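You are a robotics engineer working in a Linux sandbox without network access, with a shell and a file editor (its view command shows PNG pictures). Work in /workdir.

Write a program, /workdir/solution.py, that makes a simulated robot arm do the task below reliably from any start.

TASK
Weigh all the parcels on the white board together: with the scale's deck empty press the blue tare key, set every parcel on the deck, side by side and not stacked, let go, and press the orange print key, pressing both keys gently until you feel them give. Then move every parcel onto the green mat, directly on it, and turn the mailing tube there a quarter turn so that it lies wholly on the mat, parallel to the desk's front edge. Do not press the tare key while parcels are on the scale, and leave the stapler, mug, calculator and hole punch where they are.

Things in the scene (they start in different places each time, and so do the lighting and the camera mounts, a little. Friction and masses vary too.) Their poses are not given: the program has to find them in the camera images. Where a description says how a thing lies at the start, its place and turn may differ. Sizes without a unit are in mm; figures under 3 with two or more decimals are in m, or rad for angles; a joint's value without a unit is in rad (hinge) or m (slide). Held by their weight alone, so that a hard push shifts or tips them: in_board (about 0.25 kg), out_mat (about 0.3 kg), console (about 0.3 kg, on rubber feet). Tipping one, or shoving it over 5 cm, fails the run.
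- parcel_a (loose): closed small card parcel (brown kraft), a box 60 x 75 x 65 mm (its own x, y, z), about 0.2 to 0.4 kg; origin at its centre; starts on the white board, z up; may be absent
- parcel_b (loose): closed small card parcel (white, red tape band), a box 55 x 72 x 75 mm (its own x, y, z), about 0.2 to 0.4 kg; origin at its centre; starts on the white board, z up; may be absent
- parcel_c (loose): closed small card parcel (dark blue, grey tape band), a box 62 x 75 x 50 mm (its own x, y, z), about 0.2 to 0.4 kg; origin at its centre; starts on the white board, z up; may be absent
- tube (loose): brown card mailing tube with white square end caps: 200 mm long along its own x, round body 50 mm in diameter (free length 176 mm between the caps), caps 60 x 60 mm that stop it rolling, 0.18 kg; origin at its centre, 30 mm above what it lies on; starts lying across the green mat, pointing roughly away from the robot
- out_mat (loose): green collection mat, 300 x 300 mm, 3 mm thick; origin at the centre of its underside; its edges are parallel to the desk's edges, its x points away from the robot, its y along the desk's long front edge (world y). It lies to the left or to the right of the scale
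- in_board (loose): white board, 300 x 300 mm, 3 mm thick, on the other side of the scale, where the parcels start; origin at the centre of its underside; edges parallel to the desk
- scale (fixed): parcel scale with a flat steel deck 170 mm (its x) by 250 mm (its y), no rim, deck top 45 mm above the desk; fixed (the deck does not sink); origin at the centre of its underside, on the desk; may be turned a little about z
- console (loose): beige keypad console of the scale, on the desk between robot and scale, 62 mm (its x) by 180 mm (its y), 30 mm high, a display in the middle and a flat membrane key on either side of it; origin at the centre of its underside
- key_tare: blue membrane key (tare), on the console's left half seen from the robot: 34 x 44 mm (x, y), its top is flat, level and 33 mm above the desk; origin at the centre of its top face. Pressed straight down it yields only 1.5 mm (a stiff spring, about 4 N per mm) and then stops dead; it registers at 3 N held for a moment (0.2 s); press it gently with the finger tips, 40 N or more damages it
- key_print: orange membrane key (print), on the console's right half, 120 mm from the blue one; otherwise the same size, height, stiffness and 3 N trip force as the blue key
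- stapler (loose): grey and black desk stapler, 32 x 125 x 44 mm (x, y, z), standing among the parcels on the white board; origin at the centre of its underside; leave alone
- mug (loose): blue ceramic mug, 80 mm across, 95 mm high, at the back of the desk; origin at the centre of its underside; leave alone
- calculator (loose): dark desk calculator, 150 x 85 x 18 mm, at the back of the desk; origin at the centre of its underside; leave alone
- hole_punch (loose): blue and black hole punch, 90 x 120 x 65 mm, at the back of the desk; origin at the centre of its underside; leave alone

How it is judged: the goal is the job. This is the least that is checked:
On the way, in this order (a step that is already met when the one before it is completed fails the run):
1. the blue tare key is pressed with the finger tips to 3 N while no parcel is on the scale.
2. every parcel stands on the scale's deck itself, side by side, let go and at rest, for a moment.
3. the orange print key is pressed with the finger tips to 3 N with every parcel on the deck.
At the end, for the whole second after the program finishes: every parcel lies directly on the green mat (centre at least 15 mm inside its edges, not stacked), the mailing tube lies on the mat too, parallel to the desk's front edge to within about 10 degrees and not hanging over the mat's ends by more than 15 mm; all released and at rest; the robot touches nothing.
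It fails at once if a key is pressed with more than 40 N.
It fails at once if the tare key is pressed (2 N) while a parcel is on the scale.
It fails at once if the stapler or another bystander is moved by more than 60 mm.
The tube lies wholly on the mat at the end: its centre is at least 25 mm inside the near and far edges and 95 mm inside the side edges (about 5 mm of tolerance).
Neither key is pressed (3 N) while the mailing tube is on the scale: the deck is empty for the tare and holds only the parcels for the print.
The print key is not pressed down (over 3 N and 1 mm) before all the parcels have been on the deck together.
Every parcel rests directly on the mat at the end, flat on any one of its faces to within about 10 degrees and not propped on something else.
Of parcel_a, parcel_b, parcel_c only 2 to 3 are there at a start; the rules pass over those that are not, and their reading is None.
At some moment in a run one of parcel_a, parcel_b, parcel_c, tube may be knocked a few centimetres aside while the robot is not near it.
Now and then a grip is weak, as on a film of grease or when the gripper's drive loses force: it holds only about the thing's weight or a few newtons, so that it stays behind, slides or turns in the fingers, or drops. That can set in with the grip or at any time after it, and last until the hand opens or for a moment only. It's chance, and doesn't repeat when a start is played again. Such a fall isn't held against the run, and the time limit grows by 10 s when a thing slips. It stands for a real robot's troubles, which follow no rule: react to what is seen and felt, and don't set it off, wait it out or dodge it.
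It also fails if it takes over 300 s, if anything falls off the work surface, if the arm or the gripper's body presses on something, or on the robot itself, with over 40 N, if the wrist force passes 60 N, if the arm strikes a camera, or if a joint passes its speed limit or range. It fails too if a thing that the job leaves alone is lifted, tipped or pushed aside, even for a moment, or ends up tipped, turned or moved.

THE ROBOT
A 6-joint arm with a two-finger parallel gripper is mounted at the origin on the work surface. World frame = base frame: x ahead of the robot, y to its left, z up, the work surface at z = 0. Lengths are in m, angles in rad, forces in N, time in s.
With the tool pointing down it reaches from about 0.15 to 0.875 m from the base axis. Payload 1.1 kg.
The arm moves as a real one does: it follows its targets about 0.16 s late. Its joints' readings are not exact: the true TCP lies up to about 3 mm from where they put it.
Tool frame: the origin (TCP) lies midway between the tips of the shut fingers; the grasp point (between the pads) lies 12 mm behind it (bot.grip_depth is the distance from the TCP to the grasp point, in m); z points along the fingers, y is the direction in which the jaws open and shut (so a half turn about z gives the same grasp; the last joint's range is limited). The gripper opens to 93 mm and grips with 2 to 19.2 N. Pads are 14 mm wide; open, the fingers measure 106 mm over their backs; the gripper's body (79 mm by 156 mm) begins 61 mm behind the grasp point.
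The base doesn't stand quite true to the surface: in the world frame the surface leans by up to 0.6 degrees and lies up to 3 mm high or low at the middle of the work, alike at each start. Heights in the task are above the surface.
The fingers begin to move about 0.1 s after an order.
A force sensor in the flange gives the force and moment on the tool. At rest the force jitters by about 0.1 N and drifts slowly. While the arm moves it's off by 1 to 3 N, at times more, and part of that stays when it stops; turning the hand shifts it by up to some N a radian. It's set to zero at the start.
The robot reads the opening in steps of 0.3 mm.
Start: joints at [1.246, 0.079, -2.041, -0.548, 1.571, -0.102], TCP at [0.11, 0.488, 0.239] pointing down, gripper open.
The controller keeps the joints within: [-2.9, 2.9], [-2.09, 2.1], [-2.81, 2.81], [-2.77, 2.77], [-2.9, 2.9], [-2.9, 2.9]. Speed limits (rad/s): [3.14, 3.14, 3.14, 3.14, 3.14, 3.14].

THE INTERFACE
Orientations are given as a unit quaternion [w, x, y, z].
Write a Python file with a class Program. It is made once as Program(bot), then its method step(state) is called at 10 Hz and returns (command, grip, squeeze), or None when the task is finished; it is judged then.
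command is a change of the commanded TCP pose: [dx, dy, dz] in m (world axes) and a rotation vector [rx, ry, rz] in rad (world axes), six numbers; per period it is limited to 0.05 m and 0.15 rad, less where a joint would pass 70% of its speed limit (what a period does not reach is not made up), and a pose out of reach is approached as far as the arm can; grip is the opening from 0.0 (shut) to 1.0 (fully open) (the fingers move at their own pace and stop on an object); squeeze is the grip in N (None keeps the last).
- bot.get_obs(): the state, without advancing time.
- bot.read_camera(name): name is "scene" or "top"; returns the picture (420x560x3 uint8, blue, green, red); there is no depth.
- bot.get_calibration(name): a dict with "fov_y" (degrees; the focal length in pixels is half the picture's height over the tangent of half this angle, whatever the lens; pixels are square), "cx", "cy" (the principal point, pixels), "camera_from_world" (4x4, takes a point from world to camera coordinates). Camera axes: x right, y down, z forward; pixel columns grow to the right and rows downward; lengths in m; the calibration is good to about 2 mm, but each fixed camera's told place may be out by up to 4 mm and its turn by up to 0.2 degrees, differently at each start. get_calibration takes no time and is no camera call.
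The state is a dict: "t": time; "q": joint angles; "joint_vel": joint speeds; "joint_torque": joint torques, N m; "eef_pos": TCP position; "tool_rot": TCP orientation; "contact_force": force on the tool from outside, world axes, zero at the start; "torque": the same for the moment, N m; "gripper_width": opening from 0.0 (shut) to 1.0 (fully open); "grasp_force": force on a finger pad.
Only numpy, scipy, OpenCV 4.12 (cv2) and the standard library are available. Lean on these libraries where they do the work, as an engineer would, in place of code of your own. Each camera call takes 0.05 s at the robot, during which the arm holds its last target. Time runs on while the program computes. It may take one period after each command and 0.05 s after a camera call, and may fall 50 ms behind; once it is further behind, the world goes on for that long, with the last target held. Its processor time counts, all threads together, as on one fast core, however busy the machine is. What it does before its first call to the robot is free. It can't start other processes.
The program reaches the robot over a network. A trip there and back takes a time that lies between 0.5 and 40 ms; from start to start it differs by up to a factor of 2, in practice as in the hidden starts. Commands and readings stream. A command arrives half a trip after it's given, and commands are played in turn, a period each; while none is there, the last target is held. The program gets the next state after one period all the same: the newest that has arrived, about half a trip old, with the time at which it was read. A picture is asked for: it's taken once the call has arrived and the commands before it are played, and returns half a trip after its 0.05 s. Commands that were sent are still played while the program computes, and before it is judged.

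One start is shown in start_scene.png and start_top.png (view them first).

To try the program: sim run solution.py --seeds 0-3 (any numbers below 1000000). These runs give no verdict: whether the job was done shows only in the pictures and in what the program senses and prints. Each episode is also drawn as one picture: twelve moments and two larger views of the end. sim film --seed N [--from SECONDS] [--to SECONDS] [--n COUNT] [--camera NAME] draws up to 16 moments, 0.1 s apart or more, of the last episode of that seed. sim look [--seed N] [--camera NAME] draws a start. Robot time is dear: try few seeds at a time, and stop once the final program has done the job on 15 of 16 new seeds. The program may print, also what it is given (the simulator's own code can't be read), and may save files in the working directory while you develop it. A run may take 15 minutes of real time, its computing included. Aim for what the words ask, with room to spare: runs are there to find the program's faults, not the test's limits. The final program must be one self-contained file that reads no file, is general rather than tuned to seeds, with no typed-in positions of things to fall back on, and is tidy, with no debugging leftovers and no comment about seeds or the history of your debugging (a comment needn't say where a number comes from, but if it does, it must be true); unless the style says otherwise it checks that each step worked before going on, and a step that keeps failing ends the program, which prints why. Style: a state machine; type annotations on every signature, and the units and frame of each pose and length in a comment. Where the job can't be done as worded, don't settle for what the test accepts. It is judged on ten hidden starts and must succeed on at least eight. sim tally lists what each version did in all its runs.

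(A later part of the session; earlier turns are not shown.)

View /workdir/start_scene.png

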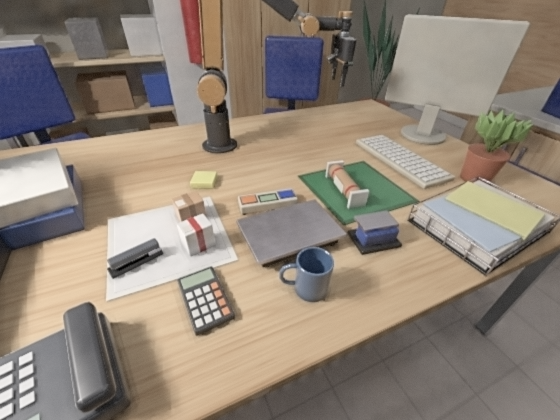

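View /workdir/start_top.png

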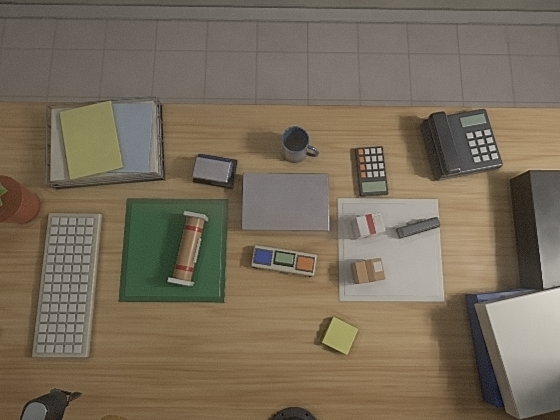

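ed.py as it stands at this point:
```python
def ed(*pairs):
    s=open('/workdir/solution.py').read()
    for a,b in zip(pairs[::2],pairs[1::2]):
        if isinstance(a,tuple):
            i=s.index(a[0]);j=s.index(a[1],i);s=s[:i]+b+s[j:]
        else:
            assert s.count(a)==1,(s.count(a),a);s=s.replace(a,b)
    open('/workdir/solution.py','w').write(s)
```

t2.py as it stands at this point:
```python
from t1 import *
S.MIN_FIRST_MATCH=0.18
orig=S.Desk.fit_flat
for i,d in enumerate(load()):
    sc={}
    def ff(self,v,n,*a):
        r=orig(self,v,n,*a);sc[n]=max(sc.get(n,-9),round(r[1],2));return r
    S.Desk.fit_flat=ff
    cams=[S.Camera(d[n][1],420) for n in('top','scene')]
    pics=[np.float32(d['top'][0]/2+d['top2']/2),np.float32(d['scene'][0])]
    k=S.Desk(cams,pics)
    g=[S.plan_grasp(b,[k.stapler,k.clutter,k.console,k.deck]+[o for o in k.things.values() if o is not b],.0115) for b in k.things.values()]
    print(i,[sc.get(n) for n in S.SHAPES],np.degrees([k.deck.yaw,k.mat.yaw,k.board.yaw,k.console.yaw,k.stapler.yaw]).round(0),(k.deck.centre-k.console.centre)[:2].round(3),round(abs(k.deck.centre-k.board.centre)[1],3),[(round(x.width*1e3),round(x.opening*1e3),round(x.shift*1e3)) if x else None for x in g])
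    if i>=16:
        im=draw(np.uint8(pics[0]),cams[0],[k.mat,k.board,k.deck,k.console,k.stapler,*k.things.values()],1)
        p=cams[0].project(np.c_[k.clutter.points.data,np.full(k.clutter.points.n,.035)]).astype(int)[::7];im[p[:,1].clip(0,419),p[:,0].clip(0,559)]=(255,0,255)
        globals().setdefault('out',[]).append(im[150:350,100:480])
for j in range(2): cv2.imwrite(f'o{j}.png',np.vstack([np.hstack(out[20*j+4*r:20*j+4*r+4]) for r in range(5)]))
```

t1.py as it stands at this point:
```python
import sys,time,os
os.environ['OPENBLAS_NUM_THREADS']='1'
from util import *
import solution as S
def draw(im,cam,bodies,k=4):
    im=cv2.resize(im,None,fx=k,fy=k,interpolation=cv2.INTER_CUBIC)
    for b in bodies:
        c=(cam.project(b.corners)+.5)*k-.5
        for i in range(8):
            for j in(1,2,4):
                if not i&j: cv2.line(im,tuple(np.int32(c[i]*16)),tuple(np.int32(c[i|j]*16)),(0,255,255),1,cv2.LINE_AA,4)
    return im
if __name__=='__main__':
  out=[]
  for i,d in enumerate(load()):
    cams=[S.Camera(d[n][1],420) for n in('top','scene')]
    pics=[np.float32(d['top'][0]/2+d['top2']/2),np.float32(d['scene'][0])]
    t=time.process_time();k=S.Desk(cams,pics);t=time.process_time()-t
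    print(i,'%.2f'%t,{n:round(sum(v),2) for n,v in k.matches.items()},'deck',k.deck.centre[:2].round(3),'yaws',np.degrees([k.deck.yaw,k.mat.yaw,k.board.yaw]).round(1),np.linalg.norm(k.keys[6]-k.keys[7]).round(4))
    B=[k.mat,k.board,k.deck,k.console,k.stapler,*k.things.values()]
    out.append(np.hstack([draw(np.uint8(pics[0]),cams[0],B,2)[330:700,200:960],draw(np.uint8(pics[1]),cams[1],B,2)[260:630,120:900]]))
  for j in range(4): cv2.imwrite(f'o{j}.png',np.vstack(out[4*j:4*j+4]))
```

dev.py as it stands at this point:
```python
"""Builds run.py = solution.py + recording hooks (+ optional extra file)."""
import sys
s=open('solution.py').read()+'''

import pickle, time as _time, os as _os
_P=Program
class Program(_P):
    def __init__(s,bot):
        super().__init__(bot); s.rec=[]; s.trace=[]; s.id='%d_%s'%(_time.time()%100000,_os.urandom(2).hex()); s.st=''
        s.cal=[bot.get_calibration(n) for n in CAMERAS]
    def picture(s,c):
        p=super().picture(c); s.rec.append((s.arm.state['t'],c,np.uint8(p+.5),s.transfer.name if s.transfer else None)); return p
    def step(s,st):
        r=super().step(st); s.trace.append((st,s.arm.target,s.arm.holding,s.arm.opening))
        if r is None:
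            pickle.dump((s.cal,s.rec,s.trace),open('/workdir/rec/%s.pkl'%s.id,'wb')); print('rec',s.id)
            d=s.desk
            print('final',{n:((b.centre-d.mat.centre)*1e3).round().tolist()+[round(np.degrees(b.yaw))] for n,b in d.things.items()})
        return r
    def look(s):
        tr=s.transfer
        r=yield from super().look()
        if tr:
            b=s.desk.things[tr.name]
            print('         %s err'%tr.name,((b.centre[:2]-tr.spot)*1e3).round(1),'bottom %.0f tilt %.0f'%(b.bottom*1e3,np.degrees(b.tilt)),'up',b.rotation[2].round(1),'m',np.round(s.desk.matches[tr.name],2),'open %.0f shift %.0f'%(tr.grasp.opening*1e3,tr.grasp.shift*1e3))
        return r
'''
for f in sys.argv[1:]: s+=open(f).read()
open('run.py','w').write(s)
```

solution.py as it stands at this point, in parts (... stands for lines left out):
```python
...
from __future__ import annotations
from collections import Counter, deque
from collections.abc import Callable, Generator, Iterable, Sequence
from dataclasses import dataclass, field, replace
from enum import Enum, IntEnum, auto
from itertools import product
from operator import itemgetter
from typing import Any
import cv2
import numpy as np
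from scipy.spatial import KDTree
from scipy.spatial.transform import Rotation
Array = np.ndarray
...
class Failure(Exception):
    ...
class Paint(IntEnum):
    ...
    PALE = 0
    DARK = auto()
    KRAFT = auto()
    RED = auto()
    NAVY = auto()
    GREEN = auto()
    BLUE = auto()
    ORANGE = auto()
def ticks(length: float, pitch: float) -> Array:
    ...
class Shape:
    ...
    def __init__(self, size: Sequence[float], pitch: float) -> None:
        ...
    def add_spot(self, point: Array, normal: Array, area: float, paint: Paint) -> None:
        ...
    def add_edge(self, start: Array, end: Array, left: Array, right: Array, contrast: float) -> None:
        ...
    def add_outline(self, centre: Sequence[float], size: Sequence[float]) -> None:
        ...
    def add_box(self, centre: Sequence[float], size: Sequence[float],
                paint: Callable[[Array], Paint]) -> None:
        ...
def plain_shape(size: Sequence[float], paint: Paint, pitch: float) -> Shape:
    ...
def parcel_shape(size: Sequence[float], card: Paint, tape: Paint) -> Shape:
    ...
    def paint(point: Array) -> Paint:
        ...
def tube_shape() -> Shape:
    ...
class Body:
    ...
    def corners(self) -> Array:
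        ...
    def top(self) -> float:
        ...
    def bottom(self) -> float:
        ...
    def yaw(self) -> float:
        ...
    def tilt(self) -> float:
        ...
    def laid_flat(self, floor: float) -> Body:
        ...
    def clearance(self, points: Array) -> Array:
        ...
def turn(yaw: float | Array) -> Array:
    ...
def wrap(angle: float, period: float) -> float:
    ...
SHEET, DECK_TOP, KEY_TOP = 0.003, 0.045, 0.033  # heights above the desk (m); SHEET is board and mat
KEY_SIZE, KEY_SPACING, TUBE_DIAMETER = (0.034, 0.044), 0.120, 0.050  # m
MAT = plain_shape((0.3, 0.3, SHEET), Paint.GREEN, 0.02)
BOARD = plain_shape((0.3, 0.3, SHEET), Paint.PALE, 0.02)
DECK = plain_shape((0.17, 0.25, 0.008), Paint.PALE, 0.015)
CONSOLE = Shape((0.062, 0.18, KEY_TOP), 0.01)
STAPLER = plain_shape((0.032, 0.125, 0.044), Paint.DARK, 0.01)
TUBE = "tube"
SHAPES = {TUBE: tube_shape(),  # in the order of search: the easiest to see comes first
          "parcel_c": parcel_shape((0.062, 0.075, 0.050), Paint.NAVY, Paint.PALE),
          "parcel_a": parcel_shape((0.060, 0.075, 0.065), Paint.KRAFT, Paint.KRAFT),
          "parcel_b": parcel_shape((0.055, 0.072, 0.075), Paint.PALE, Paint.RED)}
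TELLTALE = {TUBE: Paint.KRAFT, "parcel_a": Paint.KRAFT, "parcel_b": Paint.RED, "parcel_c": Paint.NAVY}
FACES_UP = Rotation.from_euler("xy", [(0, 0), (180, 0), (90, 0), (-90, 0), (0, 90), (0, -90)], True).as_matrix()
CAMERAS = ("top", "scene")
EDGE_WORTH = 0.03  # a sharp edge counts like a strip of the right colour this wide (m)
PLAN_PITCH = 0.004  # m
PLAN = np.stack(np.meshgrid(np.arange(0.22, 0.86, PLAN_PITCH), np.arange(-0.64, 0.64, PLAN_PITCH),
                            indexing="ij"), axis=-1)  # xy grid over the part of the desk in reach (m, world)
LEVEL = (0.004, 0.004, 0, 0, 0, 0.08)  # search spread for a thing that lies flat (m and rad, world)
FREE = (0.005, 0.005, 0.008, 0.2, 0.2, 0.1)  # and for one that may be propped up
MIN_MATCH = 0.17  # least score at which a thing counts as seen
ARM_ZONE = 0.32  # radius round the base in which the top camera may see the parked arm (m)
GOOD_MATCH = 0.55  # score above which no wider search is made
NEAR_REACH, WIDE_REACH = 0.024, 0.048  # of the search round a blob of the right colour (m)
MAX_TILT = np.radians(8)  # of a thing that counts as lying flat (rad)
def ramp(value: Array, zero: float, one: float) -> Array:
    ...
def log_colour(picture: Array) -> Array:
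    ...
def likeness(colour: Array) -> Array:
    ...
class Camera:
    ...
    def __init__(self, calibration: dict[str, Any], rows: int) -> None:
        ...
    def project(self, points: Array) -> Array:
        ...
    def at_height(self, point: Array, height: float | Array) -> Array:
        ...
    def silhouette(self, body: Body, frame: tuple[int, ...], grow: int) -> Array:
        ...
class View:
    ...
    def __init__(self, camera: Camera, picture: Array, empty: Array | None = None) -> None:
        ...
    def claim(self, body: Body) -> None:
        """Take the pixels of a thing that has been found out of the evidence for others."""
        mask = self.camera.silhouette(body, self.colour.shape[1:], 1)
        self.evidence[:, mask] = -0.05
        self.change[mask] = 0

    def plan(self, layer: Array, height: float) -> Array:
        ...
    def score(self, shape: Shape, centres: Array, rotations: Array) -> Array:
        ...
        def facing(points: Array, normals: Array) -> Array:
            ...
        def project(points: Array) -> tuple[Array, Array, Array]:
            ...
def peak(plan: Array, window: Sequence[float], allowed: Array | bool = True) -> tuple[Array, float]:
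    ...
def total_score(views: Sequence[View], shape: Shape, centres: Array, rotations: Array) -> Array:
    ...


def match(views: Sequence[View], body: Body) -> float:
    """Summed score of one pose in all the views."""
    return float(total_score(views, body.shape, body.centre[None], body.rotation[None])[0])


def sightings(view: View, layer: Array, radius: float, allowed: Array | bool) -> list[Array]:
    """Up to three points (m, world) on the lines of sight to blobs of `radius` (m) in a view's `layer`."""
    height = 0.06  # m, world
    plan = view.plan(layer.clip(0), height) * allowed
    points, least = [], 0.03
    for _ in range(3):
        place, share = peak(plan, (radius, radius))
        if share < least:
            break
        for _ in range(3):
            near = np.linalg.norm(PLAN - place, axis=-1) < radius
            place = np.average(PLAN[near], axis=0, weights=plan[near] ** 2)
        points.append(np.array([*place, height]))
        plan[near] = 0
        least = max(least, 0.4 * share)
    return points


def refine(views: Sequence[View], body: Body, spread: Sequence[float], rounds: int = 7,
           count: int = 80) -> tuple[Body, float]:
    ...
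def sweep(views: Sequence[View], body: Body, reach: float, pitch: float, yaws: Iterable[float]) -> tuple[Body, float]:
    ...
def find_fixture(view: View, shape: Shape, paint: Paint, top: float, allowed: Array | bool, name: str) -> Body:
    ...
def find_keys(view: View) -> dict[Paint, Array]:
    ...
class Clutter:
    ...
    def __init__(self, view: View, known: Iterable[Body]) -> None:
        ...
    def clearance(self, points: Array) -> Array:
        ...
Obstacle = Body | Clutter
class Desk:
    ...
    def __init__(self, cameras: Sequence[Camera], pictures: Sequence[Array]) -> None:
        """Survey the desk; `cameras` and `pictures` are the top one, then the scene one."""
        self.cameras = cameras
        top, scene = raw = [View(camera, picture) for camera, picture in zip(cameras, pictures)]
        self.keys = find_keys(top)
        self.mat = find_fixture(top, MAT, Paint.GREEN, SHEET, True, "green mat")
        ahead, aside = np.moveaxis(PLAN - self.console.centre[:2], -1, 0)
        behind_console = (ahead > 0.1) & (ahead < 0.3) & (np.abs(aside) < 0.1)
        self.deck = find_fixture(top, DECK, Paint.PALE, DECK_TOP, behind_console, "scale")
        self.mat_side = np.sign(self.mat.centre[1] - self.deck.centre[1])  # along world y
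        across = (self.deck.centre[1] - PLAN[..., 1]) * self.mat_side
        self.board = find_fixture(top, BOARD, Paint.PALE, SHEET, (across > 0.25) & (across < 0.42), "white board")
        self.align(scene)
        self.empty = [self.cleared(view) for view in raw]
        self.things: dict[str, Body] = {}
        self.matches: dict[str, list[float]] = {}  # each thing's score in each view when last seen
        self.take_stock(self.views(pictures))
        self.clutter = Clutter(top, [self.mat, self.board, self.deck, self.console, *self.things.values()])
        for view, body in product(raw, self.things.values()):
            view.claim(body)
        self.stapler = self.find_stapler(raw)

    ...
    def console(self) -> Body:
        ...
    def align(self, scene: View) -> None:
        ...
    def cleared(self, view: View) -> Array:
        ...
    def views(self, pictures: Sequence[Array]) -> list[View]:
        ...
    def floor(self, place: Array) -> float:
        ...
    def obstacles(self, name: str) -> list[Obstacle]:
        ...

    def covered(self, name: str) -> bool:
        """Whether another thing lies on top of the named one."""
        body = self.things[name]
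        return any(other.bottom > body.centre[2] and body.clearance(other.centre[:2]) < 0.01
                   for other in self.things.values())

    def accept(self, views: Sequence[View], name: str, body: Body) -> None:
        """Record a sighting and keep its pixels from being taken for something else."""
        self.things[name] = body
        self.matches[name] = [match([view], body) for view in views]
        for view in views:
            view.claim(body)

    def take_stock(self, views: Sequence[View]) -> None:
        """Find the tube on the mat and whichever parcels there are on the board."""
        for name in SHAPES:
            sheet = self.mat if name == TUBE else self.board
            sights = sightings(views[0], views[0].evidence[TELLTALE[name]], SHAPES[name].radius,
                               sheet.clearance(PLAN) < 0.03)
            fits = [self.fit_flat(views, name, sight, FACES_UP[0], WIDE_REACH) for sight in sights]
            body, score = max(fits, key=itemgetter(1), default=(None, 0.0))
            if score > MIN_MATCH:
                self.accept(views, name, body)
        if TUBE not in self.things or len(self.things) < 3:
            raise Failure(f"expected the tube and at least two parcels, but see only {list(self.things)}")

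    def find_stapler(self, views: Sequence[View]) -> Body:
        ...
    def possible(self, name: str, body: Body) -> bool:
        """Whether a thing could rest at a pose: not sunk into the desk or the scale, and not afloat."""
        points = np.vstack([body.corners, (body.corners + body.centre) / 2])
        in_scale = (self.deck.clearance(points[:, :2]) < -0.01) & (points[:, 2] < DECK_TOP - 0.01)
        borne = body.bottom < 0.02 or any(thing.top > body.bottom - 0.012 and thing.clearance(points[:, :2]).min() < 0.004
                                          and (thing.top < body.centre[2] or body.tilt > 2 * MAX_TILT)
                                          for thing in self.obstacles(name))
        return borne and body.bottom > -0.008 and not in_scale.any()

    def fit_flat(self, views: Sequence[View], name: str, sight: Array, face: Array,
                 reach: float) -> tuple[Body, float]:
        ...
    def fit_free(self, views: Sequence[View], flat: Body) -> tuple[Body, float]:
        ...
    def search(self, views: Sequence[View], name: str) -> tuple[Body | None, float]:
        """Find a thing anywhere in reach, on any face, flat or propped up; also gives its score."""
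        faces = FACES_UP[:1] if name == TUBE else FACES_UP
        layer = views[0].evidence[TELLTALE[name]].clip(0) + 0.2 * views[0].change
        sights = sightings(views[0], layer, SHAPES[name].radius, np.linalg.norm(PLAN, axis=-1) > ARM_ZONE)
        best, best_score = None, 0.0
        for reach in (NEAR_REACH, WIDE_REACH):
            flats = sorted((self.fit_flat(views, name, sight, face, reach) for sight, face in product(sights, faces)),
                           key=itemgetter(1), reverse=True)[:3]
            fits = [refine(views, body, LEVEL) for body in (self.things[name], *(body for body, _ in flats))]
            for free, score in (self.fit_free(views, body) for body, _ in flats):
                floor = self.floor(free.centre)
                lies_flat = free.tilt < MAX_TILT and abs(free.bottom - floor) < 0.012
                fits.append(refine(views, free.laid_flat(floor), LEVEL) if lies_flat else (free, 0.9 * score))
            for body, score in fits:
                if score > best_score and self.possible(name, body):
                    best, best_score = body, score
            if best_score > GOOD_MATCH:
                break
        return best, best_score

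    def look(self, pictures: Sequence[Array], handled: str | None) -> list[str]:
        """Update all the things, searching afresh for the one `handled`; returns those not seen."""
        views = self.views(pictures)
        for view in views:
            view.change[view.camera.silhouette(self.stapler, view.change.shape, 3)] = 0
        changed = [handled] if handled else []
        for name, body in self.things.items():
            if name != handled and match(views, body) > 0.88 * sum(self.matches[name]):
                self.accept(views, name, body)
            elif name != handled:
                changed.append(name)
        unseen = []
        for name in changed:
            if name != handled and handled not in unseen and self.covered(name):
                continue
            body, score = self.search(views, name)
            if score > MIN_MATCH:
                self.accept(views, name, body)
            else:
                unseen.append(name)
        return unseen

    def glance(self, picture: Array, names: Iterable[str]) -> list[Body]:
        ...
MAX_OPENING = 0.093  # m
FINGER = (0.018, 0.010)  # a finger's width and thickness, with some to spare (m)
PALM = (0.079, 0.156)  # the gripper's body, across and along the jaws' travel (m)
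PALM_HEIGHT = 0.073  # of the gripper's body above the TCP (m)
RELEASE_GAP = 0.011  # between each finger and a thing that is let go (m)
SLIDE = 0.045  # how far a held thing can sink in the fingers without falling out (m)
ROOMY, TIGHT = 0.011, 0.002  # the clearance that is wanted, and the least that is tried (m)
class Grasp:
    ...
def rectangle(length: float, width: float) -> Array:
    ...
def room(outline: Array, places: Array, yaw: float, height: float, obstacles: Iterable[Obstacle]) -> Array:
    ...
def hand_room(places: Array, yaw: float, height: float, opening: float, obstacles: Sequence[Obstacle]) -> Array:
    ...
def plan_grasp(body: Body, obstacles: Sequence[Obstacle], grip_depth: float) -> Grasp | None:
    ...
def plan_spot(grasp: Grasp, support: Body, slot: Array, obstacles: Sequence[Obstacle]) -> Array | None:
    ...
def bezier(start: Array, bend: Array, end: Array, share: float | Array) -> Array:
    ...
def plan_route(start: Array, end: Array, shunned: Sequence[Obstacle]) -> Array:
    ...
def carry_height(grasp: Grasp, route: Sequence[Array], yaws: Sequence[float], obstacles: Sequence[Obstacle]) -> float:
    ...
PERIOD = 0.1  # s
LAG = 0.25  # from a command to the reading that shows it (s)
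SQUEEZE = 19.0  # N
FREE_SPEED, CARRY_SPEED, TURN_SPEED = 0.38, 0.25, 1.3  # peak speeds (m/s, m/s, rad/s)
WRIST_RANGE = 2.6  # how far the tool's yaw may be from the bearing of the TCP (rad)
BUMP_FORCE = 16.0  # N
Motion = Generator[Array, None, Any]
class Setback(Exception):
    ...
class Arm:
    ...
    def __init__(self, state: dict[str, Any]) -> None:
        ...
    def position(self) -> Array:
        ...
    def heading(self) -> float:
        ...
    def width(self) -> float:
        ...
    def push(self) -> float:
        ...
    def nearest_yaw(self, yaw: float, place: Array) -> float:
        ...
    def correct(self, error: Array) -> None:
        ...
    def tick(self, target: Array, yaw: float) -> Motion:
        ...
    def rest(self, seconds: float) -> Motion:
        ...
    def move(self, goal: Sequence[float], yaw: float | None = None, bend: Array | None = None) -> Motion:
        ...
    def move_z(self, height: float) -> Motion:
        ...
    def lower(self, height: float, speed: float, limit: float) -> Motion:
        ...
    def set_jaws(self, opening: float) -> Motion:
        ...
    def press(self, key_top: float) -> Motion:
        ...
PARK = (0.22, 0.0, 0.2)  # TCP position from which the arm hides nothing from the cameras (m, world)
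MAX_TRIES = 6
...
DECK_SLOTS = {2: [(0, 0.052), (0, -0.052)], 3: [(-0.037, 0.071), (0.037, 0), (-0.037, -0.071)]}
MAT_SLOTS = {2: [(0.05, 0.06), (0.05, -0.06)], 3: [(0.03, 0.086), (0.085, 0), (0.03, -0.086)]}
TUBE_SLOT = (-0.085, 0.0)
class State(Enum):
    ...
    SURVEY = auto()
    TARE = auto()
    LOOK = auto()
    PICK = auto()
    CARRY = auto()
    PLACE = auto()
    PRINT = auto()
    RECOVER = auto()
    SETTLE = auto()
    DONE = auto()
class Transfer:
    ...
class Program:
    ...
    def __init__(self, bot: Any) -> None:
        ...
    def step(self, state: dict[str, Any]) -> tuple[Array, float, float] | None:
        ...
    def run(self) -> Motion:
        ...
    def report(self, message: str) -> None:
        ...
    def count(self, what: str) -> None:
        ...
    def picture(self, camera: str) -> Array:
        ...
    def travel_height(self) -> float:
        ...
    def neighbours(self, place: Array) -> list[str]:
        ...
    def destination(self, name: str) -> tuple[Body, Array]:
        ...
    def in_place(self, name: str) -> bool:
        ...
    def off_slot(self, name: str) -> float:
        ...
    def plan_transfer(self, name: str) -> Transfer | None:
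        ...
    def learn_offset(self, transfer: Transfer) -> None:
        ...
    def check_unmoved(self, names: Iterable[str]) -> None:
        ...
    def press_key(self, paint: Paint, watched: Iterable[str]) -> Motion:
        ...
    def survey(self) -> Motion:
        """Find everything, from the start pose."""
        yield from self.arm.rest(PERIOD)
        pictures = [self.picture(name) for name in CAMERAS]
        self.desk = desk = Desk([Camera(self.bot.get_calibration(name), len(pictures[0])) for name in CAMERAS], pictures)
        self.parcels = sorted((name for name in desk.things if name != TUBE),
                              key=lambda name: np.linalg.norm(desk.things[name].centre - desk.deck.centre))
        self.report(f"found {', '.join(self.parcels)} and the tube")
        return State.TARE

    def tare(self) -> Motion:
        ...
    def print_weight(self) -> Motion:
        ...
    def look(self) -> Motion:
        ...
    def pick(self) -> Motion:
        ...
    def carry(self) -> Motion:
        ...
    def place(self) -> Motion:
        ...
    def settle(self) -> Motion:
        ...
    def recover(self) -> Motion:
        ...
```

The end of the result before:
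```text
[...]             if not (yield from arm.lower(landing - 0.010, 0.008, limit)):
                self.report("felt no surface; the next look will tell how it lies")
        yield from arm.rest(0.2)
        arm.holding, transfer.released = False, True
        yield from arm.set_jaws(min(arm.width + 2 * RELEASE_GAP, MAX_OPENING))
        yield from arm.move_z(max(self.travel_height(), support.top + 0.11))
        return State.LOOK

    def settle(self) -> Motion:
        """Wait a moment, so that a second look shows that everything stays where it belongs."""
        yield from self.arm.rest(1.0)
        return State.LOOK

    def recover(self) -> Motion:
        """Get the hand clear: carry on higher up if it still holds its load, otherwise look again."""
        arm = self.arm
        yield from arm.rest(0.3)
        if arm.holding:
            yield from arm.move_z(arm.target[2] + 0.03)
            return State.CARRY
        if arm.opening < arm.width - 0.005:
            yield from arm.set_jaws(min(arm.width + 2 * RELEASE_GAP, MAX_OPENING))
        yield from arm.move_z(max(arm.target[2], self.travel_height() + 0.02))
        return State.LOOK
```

```bash
cd /workdir; python3 - <<'E'
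from ed import ed
ed('''        self.change[mask] = 0
''','''        self.change[mask] = 0
        self.tensor[mask] = (9, 0, 9)  # a gradient that scores neither for nor against an edge
''',
'radius: float, allowed: Array | bool) -> list[Array]:','radius: float, allowed: Array, least: float) -> list[Array]:',
'''to blobs of `radius` (m) in a view's `layer`."""''','''to blobs of `radius` (m) in a view's `layer`.

    Only blobs on `allowed` PLAN cells, with a mean of at least `least`, count.
    """''',
'points, least = [], 0.03','points = []',
'sheet.clearance(PLAN) < 0.03)','sheet.clearance(PLAN) < 0.03, 0.1)',
'> ARM_ZONE)','> ARM_ZONE, 0.03)',
('    def accept(self','    def take_stock'),'''    def accept(self, views: Sequence[View], name: str, body: Body) -> None:
        """Record a sighting and keep its pixels from being taken for something else."""
        self.things[name] = body
        for view in views:
            view.claim(body)

    def note_matches(self, pictures: Sequence[Array]) -> None:
        """Record how well each thing shows in each picture, so that a change can be told later."""
        views = self.views(pictures)
        for name, body in self.things.items():
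            if not self.covered(name):
                self.matches[name] = [match([view], body) for view in views]

''',
'''        self.take_stock(self.views(pictures))
''','''        self.take_stock(self.views(pictures))
        self.note_matches(pictures)
''',
('        changed = [handled] if handled else []','            if name != handled and handled not in'),'''        changed = [name for name, body in self.things.items()
                   if name == handled or match(views[:1], body) < 0.85 * self.matches[name][0]]
        for name in self.things.keys() - changed:
            self.accept(views, name, self.things[name])
        unseen = []
        for name in sorted(changed, key=lambda name: name != handled):
''',
'''                unseen.append(name)
        return unseen''','''                unseen.append(name)
        if not unseen:
            self.note_matches(pictures)
        return unseen''',
('        borne = body.bottom < 0.02','        return borne and'),'''        leans = body.tilt > 2 * MAX_TILT
        props = [thing for thing in self.obstacles(name)
                 if thing.top > body.bottom - 0.012 and (leans or thing.top < body.centre[2])]
        borne = body.bottom < 0.02 or any(thing.clearance(points[:, :2]).min() < 0.004 for thing in props)
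''',
'''        self.desk = desk = Desk([Camera(self.bot.get_calibration(name), len(pictures[0])) for name in CAMERAS], pictures)
''','''        cameras = [Camera(self.bot.get_calibration(name), len(pictures[0])) for name in CAMERAS]
        self.desk = desk = Desk(cameras, pictures)
''')
E
python3 t2.py | awk -F']' '{print $1}' | paste - - - -; python3 rp.py $(ls rec | grep -v 0_a | sed 's/.*_//;s/.pkl//') > rp.txt; wc -l rp.txt; grep -E '\*|tiles' rp.txt | cut -c1-110; grep UNSEEN rp.txt; awk 'length>120' solution.py
```

```text
0 [0.57, 0.72, 0.62, 0.47	1 [0.58, 0.67, 0.59, 0.41	2 [0.58, 0.75, None, 0.34	3 [0.62, 0.73, 0.76, 0.4
4 [0.59, 0.69, 0.75, None	5 [0.56, 0.7, 0.62, 0.39	6 [0.66, 0.76, 0.76, 0.33	7 [0.63, 0.72, 0.78, None
8 [0.59, 0.54, 0.8, 0.34	9 [0.59, 0.78, 0.69, None	10 [0.62, 0.56, 0.7, 0.3	11 [0.53, 0.8, None, 0.41
12 [0.58, 0.65, 0.72, 0.37	13 [0.63, 0.75, 0.69, None	14 [0.56, 0.61, 0.64, 0.44	15 [0.54, 0.63, 0.65, 0.48
16 [0.59, 0.7, 0.65, 0.36	17 [0.56, 0.7, 0.67, 0.46	18 [0.67, 0.74, 0.78, 0.31	19 [0.61, 0.62, 0.65, 0.34
20 [0.6, 0.75, None, 0.37	21 [0.67, 0.81, 0.68, 0.41	22 [0.57, 0.74, 0.68, 0.33	23 [0.57, None, 0.75, 0.37
24 [0.56, 0.81, 0.71, 0.44	25 [0.62, 0.81, 0.65, None	26 [0.6, None, 0.74, 0.38	27 [0.64, 0.67, 0.83, 0.38
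28 [0.6, 0.76, None, 0.4	29 [0.61, 0.76, 0.76, 0.39	30 [0.63, 0.76, 0.64, 0.46	31 [0.61, 0.76, 0.75, 0.31
32 [0.53, None, 0.65, 0.37	33 [0.61, 0.58, 0.72, 0.42	34 [0.58, 0.72, 0.64, 0.44	35 [0.59, 0.76, None, 0.37
36 [0.61, 0.72, 0.64, 0.49	37 [0.59, None, 0.79, 0.34	38 [0.54, 0.7, 0.62, None	39 [0.62, 0.77, 0.82, 0.37
40 [0.58, 0.75, 0.68, 0.38	41 [0.54, 0.72, 0.65, 0.42	42 [0.65, 0.66, 0.74, None	43 [0.53, 0.6, 0.71, 0.36
44 [0.66, 0.7, 0.6, 0.36	45 [0.69, 0.74, 0.75, 0.43	46 [0.6, 0.67, 0.71, None	47 [0.58, 0.73, 0.65, None
48 [0.64, 0.61, 0.78, 0.39	49 [0.57, None, 0.8, 0.39	50 [0.63, 0.68, 0.58, 0.39	51 [0.57, 0.64, 0.62, 0.46
52 [0.63, 0.74, 0.64, 0.49	53 [0.64, 0.65, 0.68, 0.43	54 [0.61, 0.73, 0.68, 0.38	55 [0.69, 0.73, 0.85, None
108 rp.txt
4572 65 1.2s parcel_a  [0.512 0.082 0.057] bot 11 tilt 38 [-0.6  0.1 -0.8] [0.26 0.26] *
4572 82 1.3s parcel_a  [0.603 0.037 0.075] bot 45 tilt 0 [ 1. -0.  0.] [0.35 0.2 ] *
4572 163 0.5s parcel_a  [ 0.486 -0.209  0.033] bot 3 tilt 0 [ 1. -0. -0.] [0.37 0.35] *
00dc 109 1.8s parcel_a  [ 0.321 -0.236  0.032] bot 0 tilt 0 [0. 0. 1.] [0.18 0.21] *
00dc 116 1.2s parcel_a  [ 0.322 -0.237  0.032] bot -0 tilt 0 [0. 0. 1.] [0.19 0.21] *
4849 46 0.7s parcel_c  [ 0.266 -0.262  0.025] bot 0 tilt 0 [-0.  0.  1.] [0.42 0.25] *
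4849 101 0.6s parcel_a  [0.607 0.254 0.04 ] bot 3 tilt 0 [ 0.  1. -0.] [0.23 0.35] *
4849 107 0.5s parcel_a  [0.607 0.254 0.04 ] bot 3 tilt 0 [ 0.  1. -0.] [0.23 0.35] *
4849 124 1.2s parcel_a  [0.51  0.432 0.041] bot 3 tilt 0 [0. 1. 0.] [0.35 0.2 ] *
484b 29 1.3s parcel_b  [ 0.323 -0.228  0.038] bot 0 tilt 0 [0. 0. 1.] [0.26 0.38] *
484b 34 0.6s parcel_b  [ 0.323 -0.228  0.038] bot 0 tilt 0 [ 0.  0. -1.] [0.25 0.38] *
c9c0 51 1.2s parcel_b  [ 0.43  -0.216  0.041] bot 3 tilt 0 [ 0.  0. -1.] [0.15 0.22] *
2054 28 1.6s parcel_a  [ 0.574 -0.169  0.041] bot 3 tilt 0 [0. 1. 0.] [0.27 0.36] *
2054 28 1.6s parcel_b  [ 0.466 -0.202  0.04 ] bot 3 tilt 0 [0. 0. 1.] [0.14 0.14] *
2054 46 0.5s parcel_a  [0.576 0.108 0.082] bot 45 tilt 0 [0. 1. 0.] [0.27 0.32] *
2054 62 2.4s parcel_b  [ 0.558 -0.172  0.039] bot 3 tilt 0 [0. 1. 0.] [0.11 0.18] *
2054 74 2.4s parcel_b  [ 0.556 -0.173  0.039] bot 3 tilt 0 [ 0. -1.  0.] [0.12 0.18] *
2054 174 1.2s parcel_a  [0.524 0.403 0.04 ] bot 3 tilt 0 [-0. -1.  0.] [0.32 0.2 ] *
2054 190 0.5s parcel_b  [0.542 0.419 0.119] bot 80 tilt 1 [ 0. -0.  1.] [0.35 0.34] *
2054 206 0.5s parcel_b  [0.515 0.415 0.119] bot 81 tilt 1 [ 0. -0.  1.] [0.36 0.34] *
2b0d 29 1.1s parcel_a  [0.645 0.269 0.041] bot 3 tilt 0 [0. 1. 0.] [0.3 0.4] *
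2b0d 47 0.5s parcel_a  [0.605 0.246 0.033] bot 3 tilt 0 [1. 0. 0.] [0.36 0.42] *
2b0d 65 0.6s parcel_a  [0.633 0.005 0.075] bot 45 tilt 0 [1. 0. 0.] [0.31 0.38] *
2b0d 83 0.7s parcel_c  [0.625 0.    0.13 ] bot 103 tilt 3 [-0. -0.  1.] [0.41 0.3 ] *
2b0d 96 2.5s parcel_a  [0.632 0.006 0.075] bot 45 tilt 0 [1. 0. 0.] [0.31 0.38] *
2b0d 101 2.8s parcel_a  [0.632 0.006 0.075] bot 45 tilt 0 [1. 0. 0.] [0.31 0.38] *
2b0d 105 2.6s parcel_a  [0.632 0.006 0.075] bot 45 tilt 0 [1. 0. 0.] [0.31 0.38] *
2b0d 110 2.6s parcel_a  [0.632 0.006 0.075] bot 45 tilt 0 [1. 0. 0.] [0.31 0.38] *
2b0d 113 2.7s parcel_a  [0.632 0.006 0.075] bot 45 tilt 0 [1. 0. 0.] [0.31 0.38] *
2b0d 117 2.6s parcel_a  [0.632 0.006 0.075] bot 45 tilt 0 [1. 0. 0.] [0.31 0.38] *
2b0d 122 2.6s parcel_a  [0.632 0.006 0.075] bot 45 tilt 0 [1. 0. 0.] [0.31 0.38] *
d326 12 1.1s parcel_b  [0.414 0.292 0.04 ] bot 3 tilt 0 [ 0. -0. -1.] [0.14 0.21] *
d326 31 0.8s parcel_b  [0.712 0.288 0.044] bot -2 tilt 26 [-0.4  0.9  0. ] [0.43 0.2 ] *
d326 50 0.5s parcel_b  [0.678 0.234 0.038] bot 0 tilt 0 [ 0.  0. -1.] [0.38 0.28] *
d326 60 0.5s parcel_b  [0.678 0.233 0.038] bot 0 tilt 0 [ 0.  0. -1.] [0.39 0.28] *
df20 29 0.5s parcel_c  [0.571 0.264 0.04 ] bot 3 tilt 0 [ 0.  1. -0.] [0.38 0.34] *
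df20 46 0.8s parcel_c  [0.575 0.281 0.034] bot 3 tilt 0 [ 1. -0.  0.] [0.32 0.37] *
df20 63 0.5s parcel_c  [0.559 0.271 0.04 ] bot 3 tilt 0 [ 0.  1. -0.] [0.34 0.37] *
df20 79 0.7s parcel_c  [0.591 0.286 0.034] bot 3 tilt 0 [1. 0. 0.] [0.3  0.35] *
df20 95 0.6s parcel_c  [0.581 0.268 0.04 ] bot 3 tilt 0 [ 0. -1.  0.] [0.33 0.34] *
df20 112 0.7s parcel_c  [0.598 0.275 0.034] bot 3 tilt 0 [ 1. -0.  0.] [0.28 0.37] *
42 tiles
```

```bash
cd /workdir; cat > t3.py <<'E'
from t1 import *
from dataclasses import replace
rng=np.random.default_rng(0);sh={n:[[],[]] for n in S.SHAPES};res=[]
for i,d in enumerate(load()):
    cams=[S.Camera(d[n][1],420) for n in('top','scene')]
    pics=[np.float32(d['top'][0]/2+d['top2']/2),np.float32(d['scene'][0])]
    k=S.Desk(cams,pics);v=k.views(pics)
    for n,s in S.SHAPES.items():
        pl=v[0].plan(v[0].evidence[S.TELLTALE[n]].clip(0),.06)*((k.mat if n=='tube' else k.board).clearance(S.PLAN)<.03)
        sh[n][n in k.things].append(S.peak(pl,(s.radius,)*2)[1])
        if n in k.things: v[0].claim(k.things[n])
    for _ in range(3):
        n=rng.choice(list(k.things));b=k.things[n];a=rng.uniform(0,6.28);r=S.turn(rng.uniform(-.3,.3));obs=k.obstacles(n);best=b
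        for dist in np.arange(.005,rng.uniform(.03,.06),.003):
            c=replace(b,centre=b.centre+[dist*np.cos(a),dist*np.sin(a),0],rotation=r@b.rotation)
            if S.room(S.rectangle(*c.shape.size[:2]),c.centre[:2],c.yaw,0,obs)<0: break
            best=c
        g=S.plan_grasp(best,obs,.0115)
        res.append(-1 if g is None else float(S.hand_room(g.tcp[:2],g.yaw,g.tcp[2],g.opening,obs)))
for n,(a,p) in sh.items(): print(n,'absent max',max(a,default=0),'present min',min(p))
print(np.sort(res)[:12].round(4),len(res))
E
python3 t3.py; sed -i "s/MODES=.*/MODES=['stack','stack','drop','weak']/; s/s.left=6/s.left=4/" inj2.py; python3 dev.py inj2.py; sim run run.py --seeds 11,13
```

```text
tube absent max 0 present min 0.3548165559768677
parcel_c absent max 0.0 present min 0.16408345103263855
parcel_a absent max 0.06898793578147888 present min 0.77321457862854
parcel_b absent max 0.0 present min 0.19149275124073029
[0.0093 0.0093 0.0096 0.0098 0.0098 0.0098 0.0104 0.0108 0.0109 0.0112
 0.0112 0.0115] 168
seed 11: ran (177.64 s, 6.72 s of it while the program computed)
  peaks (forces smoothed over 0.04 s; joint_speed as a share of its limit): {'wrist_N': 11.08, 'joint_speed': 0.58}
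  printed:
       0.1 s  found parcel_a, parcel_c and the tube
      11.6 s  pressed the tare key
      13.0 s  moving parcel_a to the deck
       >>> inject edge
      29.3 s  moving parcel_a to the deck
             parcel_a err [ 3.6 75.1] bottom 3 tilt 0 up [-0. -1. -0.] m [0.33 0.45] open 92 shift -0
      47.8 s  moving parcel_c to the deck
             parcel_a err [-4.7 -2.7] bottom 45 tilt 0 up [0. 1. 0.] m [0.24 0.37] open 92 shift -0
       >>> inject weak
             parcel_c err [-0.8  0.3] bottom 45 tilt 0 up [0. 0. 1.] m [0.4  0.31] open 93 shift -0
      77.2 s  pressed the print key
      78.5 s  moving tube to the mat
      93.9 s  moving parcel_a to the mat
             tube err [-1.   0.3] bottom 3 tilt 0 up [0. 0. 1.] m [0.33 0.22] open 82 shift 0
       >>> inject edge
     109.9 s  moving parcel_a to the mat
             parcel_a err [ -2.9 -76.8] bottom 3 tilt 0 up [0. 0. 1.] m [0.34 0.42] open 92 shift 0
     118.2 s  CARRY: it slipped out of the fingers
     121.3 s  moving parcel_a to the mat
             parcel_a err [ 74.9 172.2] bottom 3 tilt 0 up [-0.  0.  1.] m [0.34 0.42] open 92 shift 0
       >>> inject edge
     137.8 s  moving parcel_a to the mat
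             parcel_a err [ 20.8 -70. ] bottom 3 tilt 0 up [ 0.  1. -0.] m [0.38 0.27] open 92 shift 0
     155.8 s  moving parcel_c to the mat
             parcel_a err [  1.  -12.7] bottom 3 tilt 0 up [ 0. -1.  0.] m [0.29 0.3 ] open 92 shift 0
             parcel_c err [ 0.8 -1.1] bottom 3 tilt 0 up [0. 0. 1.] m [0.39 0.31] open 93 shift 0
     175.9 s  the job is done
    rec 19599_2b48
    final {'tube': [-86.0, -0.0, 32.0, 91], 'parcel_c': [51.0, 59.0, 26.0, -1], 'parcel_a': [51.0, -73.0, 39.0, 85]}
seed 13: ran (218.17 s, 6.44 s of it while the program computed)
  peaks (forces smoothed over 0.04 s; joint_speed as a share of its limit): {'wrist_N': 8.73, 'joint_speed': 0.47}
  printed:
       0.1 s  found parcel_b, parcel_a, parcel_c and the tube
      11.6 s  pressed the tare key
      13.0 s  moving parcel_b to the deck
       >>> inject edge
      29.0 s  moving parcel_b to the deck
             parcel_b err [2.8 2.3] bottom 45 tilt 3 up [0.  0.1 1. ] m [0.25 0.39] open 87 shift -0
       >>> inject edge
      44.8 s  moving parcel_b to the deck
             parcel_b err [ 2.5 -0.2] bottom 45 tilt 3 up [0.  0.1 1. ] m [0.22 0.33] open 87 shift 0
       >>> inject edge
      61.2 s  moving parcel_b to the deck
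             parcel_b err [  7.8 -88.6] bottom 3 tilt 0 up [0. 1. 0.] m [0.3 0.3] open 87 shift 0
       >>> inject edge
      79.4 s  moving parcel_b to the deck
             parcel_b err [  6.5 -13.8] bottom -1 tilt 48 up [-0.6  0.7  0.4] m [0.37 0.39] open 93 shift 0
      96.8 s  moving parcel_a to the deck
             parcel_b err [ -8.6 -18.2] bottom 45 tilt 0 up [ 1. -0. -0.] m [0.3  0.41] open 93 shift -0
     115.7 s  moving parcel_c to the deck
             parcel_a err [2.7 0.7] bottom 45 tilt 0 up [-0.  0.  1.] m [0.28 0.41] open 92 shift 0
             parcel_c err [1.3 2.5] bottom 45 tilt 0 up [ 0. -0.  1.] m [0.34 0.34] open 93 shift 0
     144.6 s  pressed the print key
     146.0 s  moving tube to the mat
     162.5 s  moving parcel_b to the mat
             tube err [1.2 3.5] bottom 3 tilt 0 up [ 0. -0.  1.] m [0.33 0.26] open 82 shift -0
     179.6 s  moving parcel_a to the mat
             parcel_b err [1.  1.5] bottom 3 tilt 0 up [-1.  0.  0.] m [0.45 0.42] open 93 shift 0
     197.4 s  moving parcel_c to the mat
             parcel_a err [0.5 0.9] bottom 3 tilt 0 up [-0. -0.  1.] m [0.31 0.33] open 78 shift -0
             parcel_c err [-0.8 -0.3] bottom 3 tilt 0 up [0. 0. 1.] m [0.33 0.4 ] open 93 shift -0
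     216.5 s  the job is done
    rec 19599_769a
    final {'tube': [-84.0, 3.0, 32.0, 90], 'parcel_c': [30.0, -86.0, 26.0, 1], 'parcel_a': [86.0, 1.0, 34.0, 1], 'parcel_b': [31.0, 88.0, 29.0, 90]}
seed 11 drawn, picture: /workdir/pics/film_74_11.png
seed 13 drawn, picture: /workdir/pics/film_74_13.png
2 run
```

```bash
cd /workdir; python3 - <<'E'
from ed import ed
ed('''            sights = sightings(views[0], views[0].evidence[TELLTALE[name]], SHAPES[name].radius,
                               sheet.clearance(PLAN) < 0.03, 0.1)''','''            least = 0.18 if TELLTALE[name] == Paint.KRAFT else 0.04  # glimpses of the desk look like kraft
            sights = sightings(views[0], views[0].evidence[TELLTALE[name]], SHAPES[name].radius,
                               sheet.clearance(PLAN) < 0.03, least)''')
E
python3 t2.py | awk -F']' '{print $1}' | grep -c None; sed -n '1,/^class Clutter/p' solution.py | sed -n '150,260p'; sim run solution.py --seeds 200-207
```

```text
20
    rotation: Array

    @property
    def corners(self) -> Array:
        """Corners of the bounding box (m, world)."""
        return self.centre + np.array(list(product((-0.5, 0.5), repeat=3))) * self.shape.size @ self.rotation.T

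    @property
    def top(self) -> float:
        """Height of the highest corner (m, world)."""
        return float(self.corners[:, 2].max())

    @property
    def bottom(self) -> float:
        """Height of the lowest corner (m, world)."""
        return float(self.corners[:, 2].min())

    @property
    def yaw(self) -> float:
        """Heading of the own x axis (rad, world)."""
        return float(np.arctan2(self.rotation[1, 0], self.rotation[0, 0]))

    @property
    def tilt(self) -> float:
        """How far it is from lying flat on a face (rad)."""
        return float(np.arccos(min(1.0, np.abs(self.rotation[2]).max())))

    def laid_flat(self, floor: float) -> Body:
        """The body let down on its lowest face, on a surface at height `floor` (m, world)."""
        axis = np.argmax(np.abs(self.rotation[2]))
        righting, _ = Rotation.align_vectors([0, 0, np.sign(self.rotation[2, axis])], self.rotation[:, axis])
        centre = np.array([*self.centre[:2], floor + self.shape.size[axis] / 2])
        return Body(self.shape, centre, righting.as_matrix() @ self.rotation)

    def clearance(self, points: Array) -> Array:
        """Level distance (m) of xy `points` (m, world) from the footprint, negative inside."""
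        flat = np.delete(np.arange(3), np.argmax(np.abs(self.rotation[2])))
        lying = self.rotation[:2, flat[np.argmin(np.abs(self.rotation[2, flat]))]]
        axes = turn(np.arctan2(lying[1], lying[0]))[:2, :2]
        half = ((self.corners - self.centre)[:, :2] @ axes).max(axis=0)
        beyond = np.abs((points - self.centre[:2]) @ axes) - half
        return np.linalg.norm(np.maximum(beyond, 0), axis=-1) + np.minimum(beyond.max(axis=-1), 0)


def turn(yaw: float | Array) -> Array:
    """Rotation matrix (or matrices) by `yaw` (rad) about world z."""
    return Rotation.from_rotvec(np.multiply.outer(yaw, [0.0, 0.0, 1.0])).as_matrix()


def wrap(angle: float, period: float) -> float:
    """The equivalent of `angle` (rad) nearest to zero."""
    return (angle + period / 2) % period - period / 2


SHEET, DECK_TOP, KEY_TOP = 0.003, 0.045, 0.033  # heights above the desk (m); SHEET is board and mat
KEY_SIZE, KEY_SPACING, TUBE_DIAMETER = (0.034, 0.044), 0.120, 0.050  # m
MAT = plain_shape((0.3, 0.3, SHEET), Paint.GREEN, 0.02)
BOARD = plain_shape((0.3, 0.3, SHEET), Paint.PALE, 0.02)
DECK = plain_shape((0.17, 0.25, 0.008), Paint.PALE, 0.015)
CONSOLE = Shape((0.062, 0.18, KEY_TOP), 0.01)
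STAPLER = plain_shape((0.032, 0.125, 0.044), Paint.DARK, 0.01)
TUBE = "tube"
SHAPES = {TUBE: tube_shape(),  # in the order of search: the easiest to see comes first
          "parcel_c": parcel_shape((0.062, 0.075, 0.050), Paint.NAVY, Paint.PALE),
          "parcel_a": parcel_shape((0.060, 0.075, 0.065), Paint.KRAFT, Paint.KRAFT),
          "parcel_b": parcel_shape((0.055, 0.072, 0.075), Paint.PALE, Paint.RED)}
TELLTALE = {TUBE: Paint.KRAFT, "parcel_a": Paint.KRAFT, "parcel_b": Paint.RED, "parcel_c": Paint.NAVY}
FACES_UP = Rotation.from_euler("xy", [(0, 0), (180, 0), (90, 0), (-90, 0), (0, 90), (0, -90)], True).as_matrix()


# --------------------------------------------------------------------------------------
# Vision: fitting the models to both cameras' pictures
# --------------------------------------------------------------------------------------

CAMERAS = ("top", "scene")
EDGE_WORTH = 0.03  # a sharp edge counts like a strip of the right colour this wide (m)
PLAN_PITCH = 0.004  # m
PLAN = np.stack(np.meshgrid(np.arange(0.22, 0.86, PLAN_PITCH), np.arange(-0.64, 0.64, PLAN_PITCH),
                            indexing="ij"), axis=-1)  # xy grid over the part of the desk in reach (m, world)
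LEVEL = (0.004, 0.004, 0, 0, 0, 0.08)  # search spread for a thing that lies flat (m and rad, world)
FREE = (0.005, 0.005, 0.008, 0.2, 0.2, 0.1)  # and for one that may be propped up
MIN_MATCH = 0.17  # least score at which a thing counts as seen
ARM_ZONE = 0.32  # radius round the base in which the top camera may see the parked arm (m)
GOOD_MATCH = 0.55  # score above which no wider search is made
NEAR_REACH, WIDE_REACH = 0.024, 0.048  # of the search round a blob of the right colour (m)
MAX_TILT = np.radians(8)  # of a thing that counts as lying flat (rad)


def ramp(value: Array, zero: float, one: float) -> Array:
    """Soft threshold: 0 at `zero`, 1 at `one`."""
    return np.clip((value - zero) / (one - zero), 0, 1)


def log_colour(picture: Array) -> Array:
    """Per pixel: log red/green, log blue/green and log brightness relative to the median."""
    blue, green, red = cv2.split(np.log(cv2.GaussianBlur(picture, (0, 0), 0.6) + 8))
    return np.stack([red - green, blue - green, green - np.median(green[::4, ::4])])


def likeness(colour: Array) -> Array:
    """How much each pixel of a `log_colour` picture looks like each Paint, 0 to 1."""
    red, blue, light = colour
    tint = np.hypot(red - 0.01, blue + 0.02)
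    return np.stack([ramp(tint, 0.13, 0.08) * ramp(light, -0.55, -0.25),
                     ramp(tint, 0.16, 0.10) * ramp(light, 0.05, -0.2),
                     ramp(red, 0.07, 0.12) * ramp(red, 0.36, 0.28) * ramp(blue, -0.05, -0.10),
                     ramp(red, 0.22, 0.38) * ramp(blue, -0.25, -0.15),
                     ramp(blue - red, 0.07, 0.16) * ramp(blue, 0.02, 0.08),
                     ramp(red, -0.03, -0.10) * ramp(blue, 0.0, -0.05),
                     ramp(blue, 0.15, 0.45),
                     ramp(red, 0.21, 0.34) * ramp(blue, -0.15, -0.28)])
seed 200: ran (115.52 s, 3.58 s of it while the program computed)
  peaks (forces smoothed over 0.04 s; joint_speed as a share of its limit): {'wrist_N': 8.36, 'joint_speed': 0.49}
  printed:
       0.1 s  found parcel_b, parcel_c and the tube
      11.5 s  pressed the tare key
      12.8 s  moving parcel_b to the deck
      29.9 s  moving parcel_c to the deck
      59.8 s  pressed the print key
      61.0 s  moving tube to the mat
      77.2 s  moving parcel_b to the mat
      94.7 s  moving parcel_c to the mat
     113.9 s  the job is done
seed 201: ran (153.73 s, 5.13 s of it while the program computed)
  peaks (forces smoothed over 0.04 s; joint_speed as a share of its limit): {'wrist_N': 8.59, 'joint_speed': 0.47}
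  printed:
       0.1 s  found parcel_c, parcel_b, parcel_a and the tube
      12.1 s  pressed the tare key
      13.3 s  moving parcel_c to the deck
      30.9 s  moving parcel_b to the deck
      50.0 s  moving parcel_a to the deck
      79.1 s  pressed the print key
      80.3 s  moving tube to the mat
      96.8 s  moving parcel_c to the mat
     114.5 s  moving parcel_b to the mat
     132.9 s  moving parcel_a to the mat
     152.1 s  the job is done
seed 202: ran (152.22 s, 4.64 s of it while the program computed)
  peaks (forces smoothed over 0.04 s; joint_speed as a share of its limit): {'wrist_N': 11.08, 'joint_speed': 0.57}
  printed:
       0.1 s  found parcel_a, parcel_c, parcel_b and the tube
      11.7 s  pressed the tare key
      12.9 s  moving parcel_a to the deck
      29.9 s  moving parcel_c to the deck
      48.6 s  moving parcel_b to the deck
      78.7 s  pressed the print key
      79.9 s  moving tube to the mat
      95.9 s  moving parcel_a to the mat
     113.4 s  moving parcel_c to the mat
     131.0 s  moving parcel_b to the mat
     150.5 s  the job is done
seed 203: ran (150.49 s, 4.37 s of it while the program computed)
  peaks (forces smoothed over 0.04 s; joint_speed as a share of its limit): {'wrist_N': 9.88, 'joint_speed': 0.46}
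  printed:
       0.1 s  found parcel_a, parcel_c, parcel_b and the tube
      11.7 s  pressed the tare key
      13.0 s  moving parcel_a to the deck
      29.7 s  moving parcel_c to the deck
      47.8 s  moving parcel_b to the deck
      76.4 s  pressed the print key
      77.6 s  moving tube to the mat
      94.1 s  moving parcel_a to the mat
     111.9 s  moving parcel_c to the mat
     129.7 s  moving parcel_b to the mat
     148.9 s  the job is done
seed 204: ran (119.05 s, 3.87 s of it while the program computed)
  peaks (forces smoothed over 0.04 s; joint_speed as a share of its limit): {'wrist_N': 8.44, 'joint_speed': 0.48}
  printed:
       0.1 s  found parcel_c, parcel_a and the tube
      11.7 s  pressed the tare key
      13.1 s  moving parcel_c to the deck
      31.2 s  moving parcel_a to the deck
      61.7 s  pressed the print key
      63.0 s  moving tube to the mat
      79.9 s  moving parcel_c to the mat
      97.9 s  moving parcel_a to the mat
     117.4 s  the job is done
seed 205: ran (153.05 s, 5.15 s of it while the program computed)
  peaks (forces smoothed over 0.04 s; joint_speed as a share of its limit): {'wrist_N': 7.72, 'joint_speed': 0.46}
  printed:
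       0.1 s  found parcel_c, parcel_b, parcel_a and the tube
      11.9 s  pressed the tare key
      13.3 s  moving parcel_c to the deck
      30.0 s  moving parcel_b to the deck
      49.2 s  moving parcel_a to the deck
      78.2 s  pressed the print key
      79.5 s  moving tube to the mat
      95.8 s  moving parcel_c to the mat
     113.4 s  moving parcel_b to the mat
     132.0 s  moving parcel_a to the mat
     151.4 s  the job is done
seed 206: ran (185.47 s, 6.08 s of it while the program computed)
  peaks (forces smoothed over 0.04 s; joint_speed as a share of its limit): {'wrist_N': 9.42, 'joint_speed': 0.47}
  printed:
       0.1 s  found parcel_c, parcel_a, parcel_b and the tube
      11.3 s  pressed the tare key
      12.5 s  moving parcel_c to the deck
      28.6 s  moving parcel_a to the deck
      45.7 s  moving parcel_b to the deck
      65.8 s  PRINT: something has been knocked aside
      67.9 s  moving parcel_c to the deck
      83.9 s  moving parcel_c to the deck
     111.7 s  pressed the print key
     112.9 s  moving tube to the mat
     129.5 s  moving parcel_c to the mat
     146.8 s  moving parcel_a to the mat
     164.4 s  moving parcel_b to the mat
     183.8 s  the job is done
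seed 207: ran (152.66 s, 4.81 s of it while the program computed)
  peaks (forces smoothed over 0.04 s; joint_speed as a share of its limit): {'wrist_N': 8.35, 'joint_speed': 0.48}
  printed:
       0.1 s  found parcel_a, parcel_b, parcel_c and the tube
      12.0 s  pressed the tare key
      13.2 s  moving parcel_a to the deck
      30.6 s  moving parcel_b to the deck
      49.8 s  moving parcel_c to the deck
      78.9 s  pressed the print key
      80.1 s  moving tube to the mat
      96.5 s  moving parcel_a to the mat
     114.1 s  moving parcel_b to the mat
     131.9 s  moving parcel_c to the mat
     151.0 s  the job is done
seed 200 drawn, picture: /workdir/pics/film_82_200.png
seed 201 drawn, picture: /workdir/pics/film_82_201.png
seed 202 drawn, picture: /workdir/pics/film_82_202.png
seed 203 drawn, picture: /workdir/pics/film_82_203.png
seed 204 drawn, picture: /workdir/pics/film_82_204.png
seed 205 drawn, picture: /workdir/pics/film_82_205.png
seed 206 drawn, picture: /workdir/pics/film_82_206.png
seed 207 drawn, picture: /workdir/pics/film_82_207.png
8 run
```

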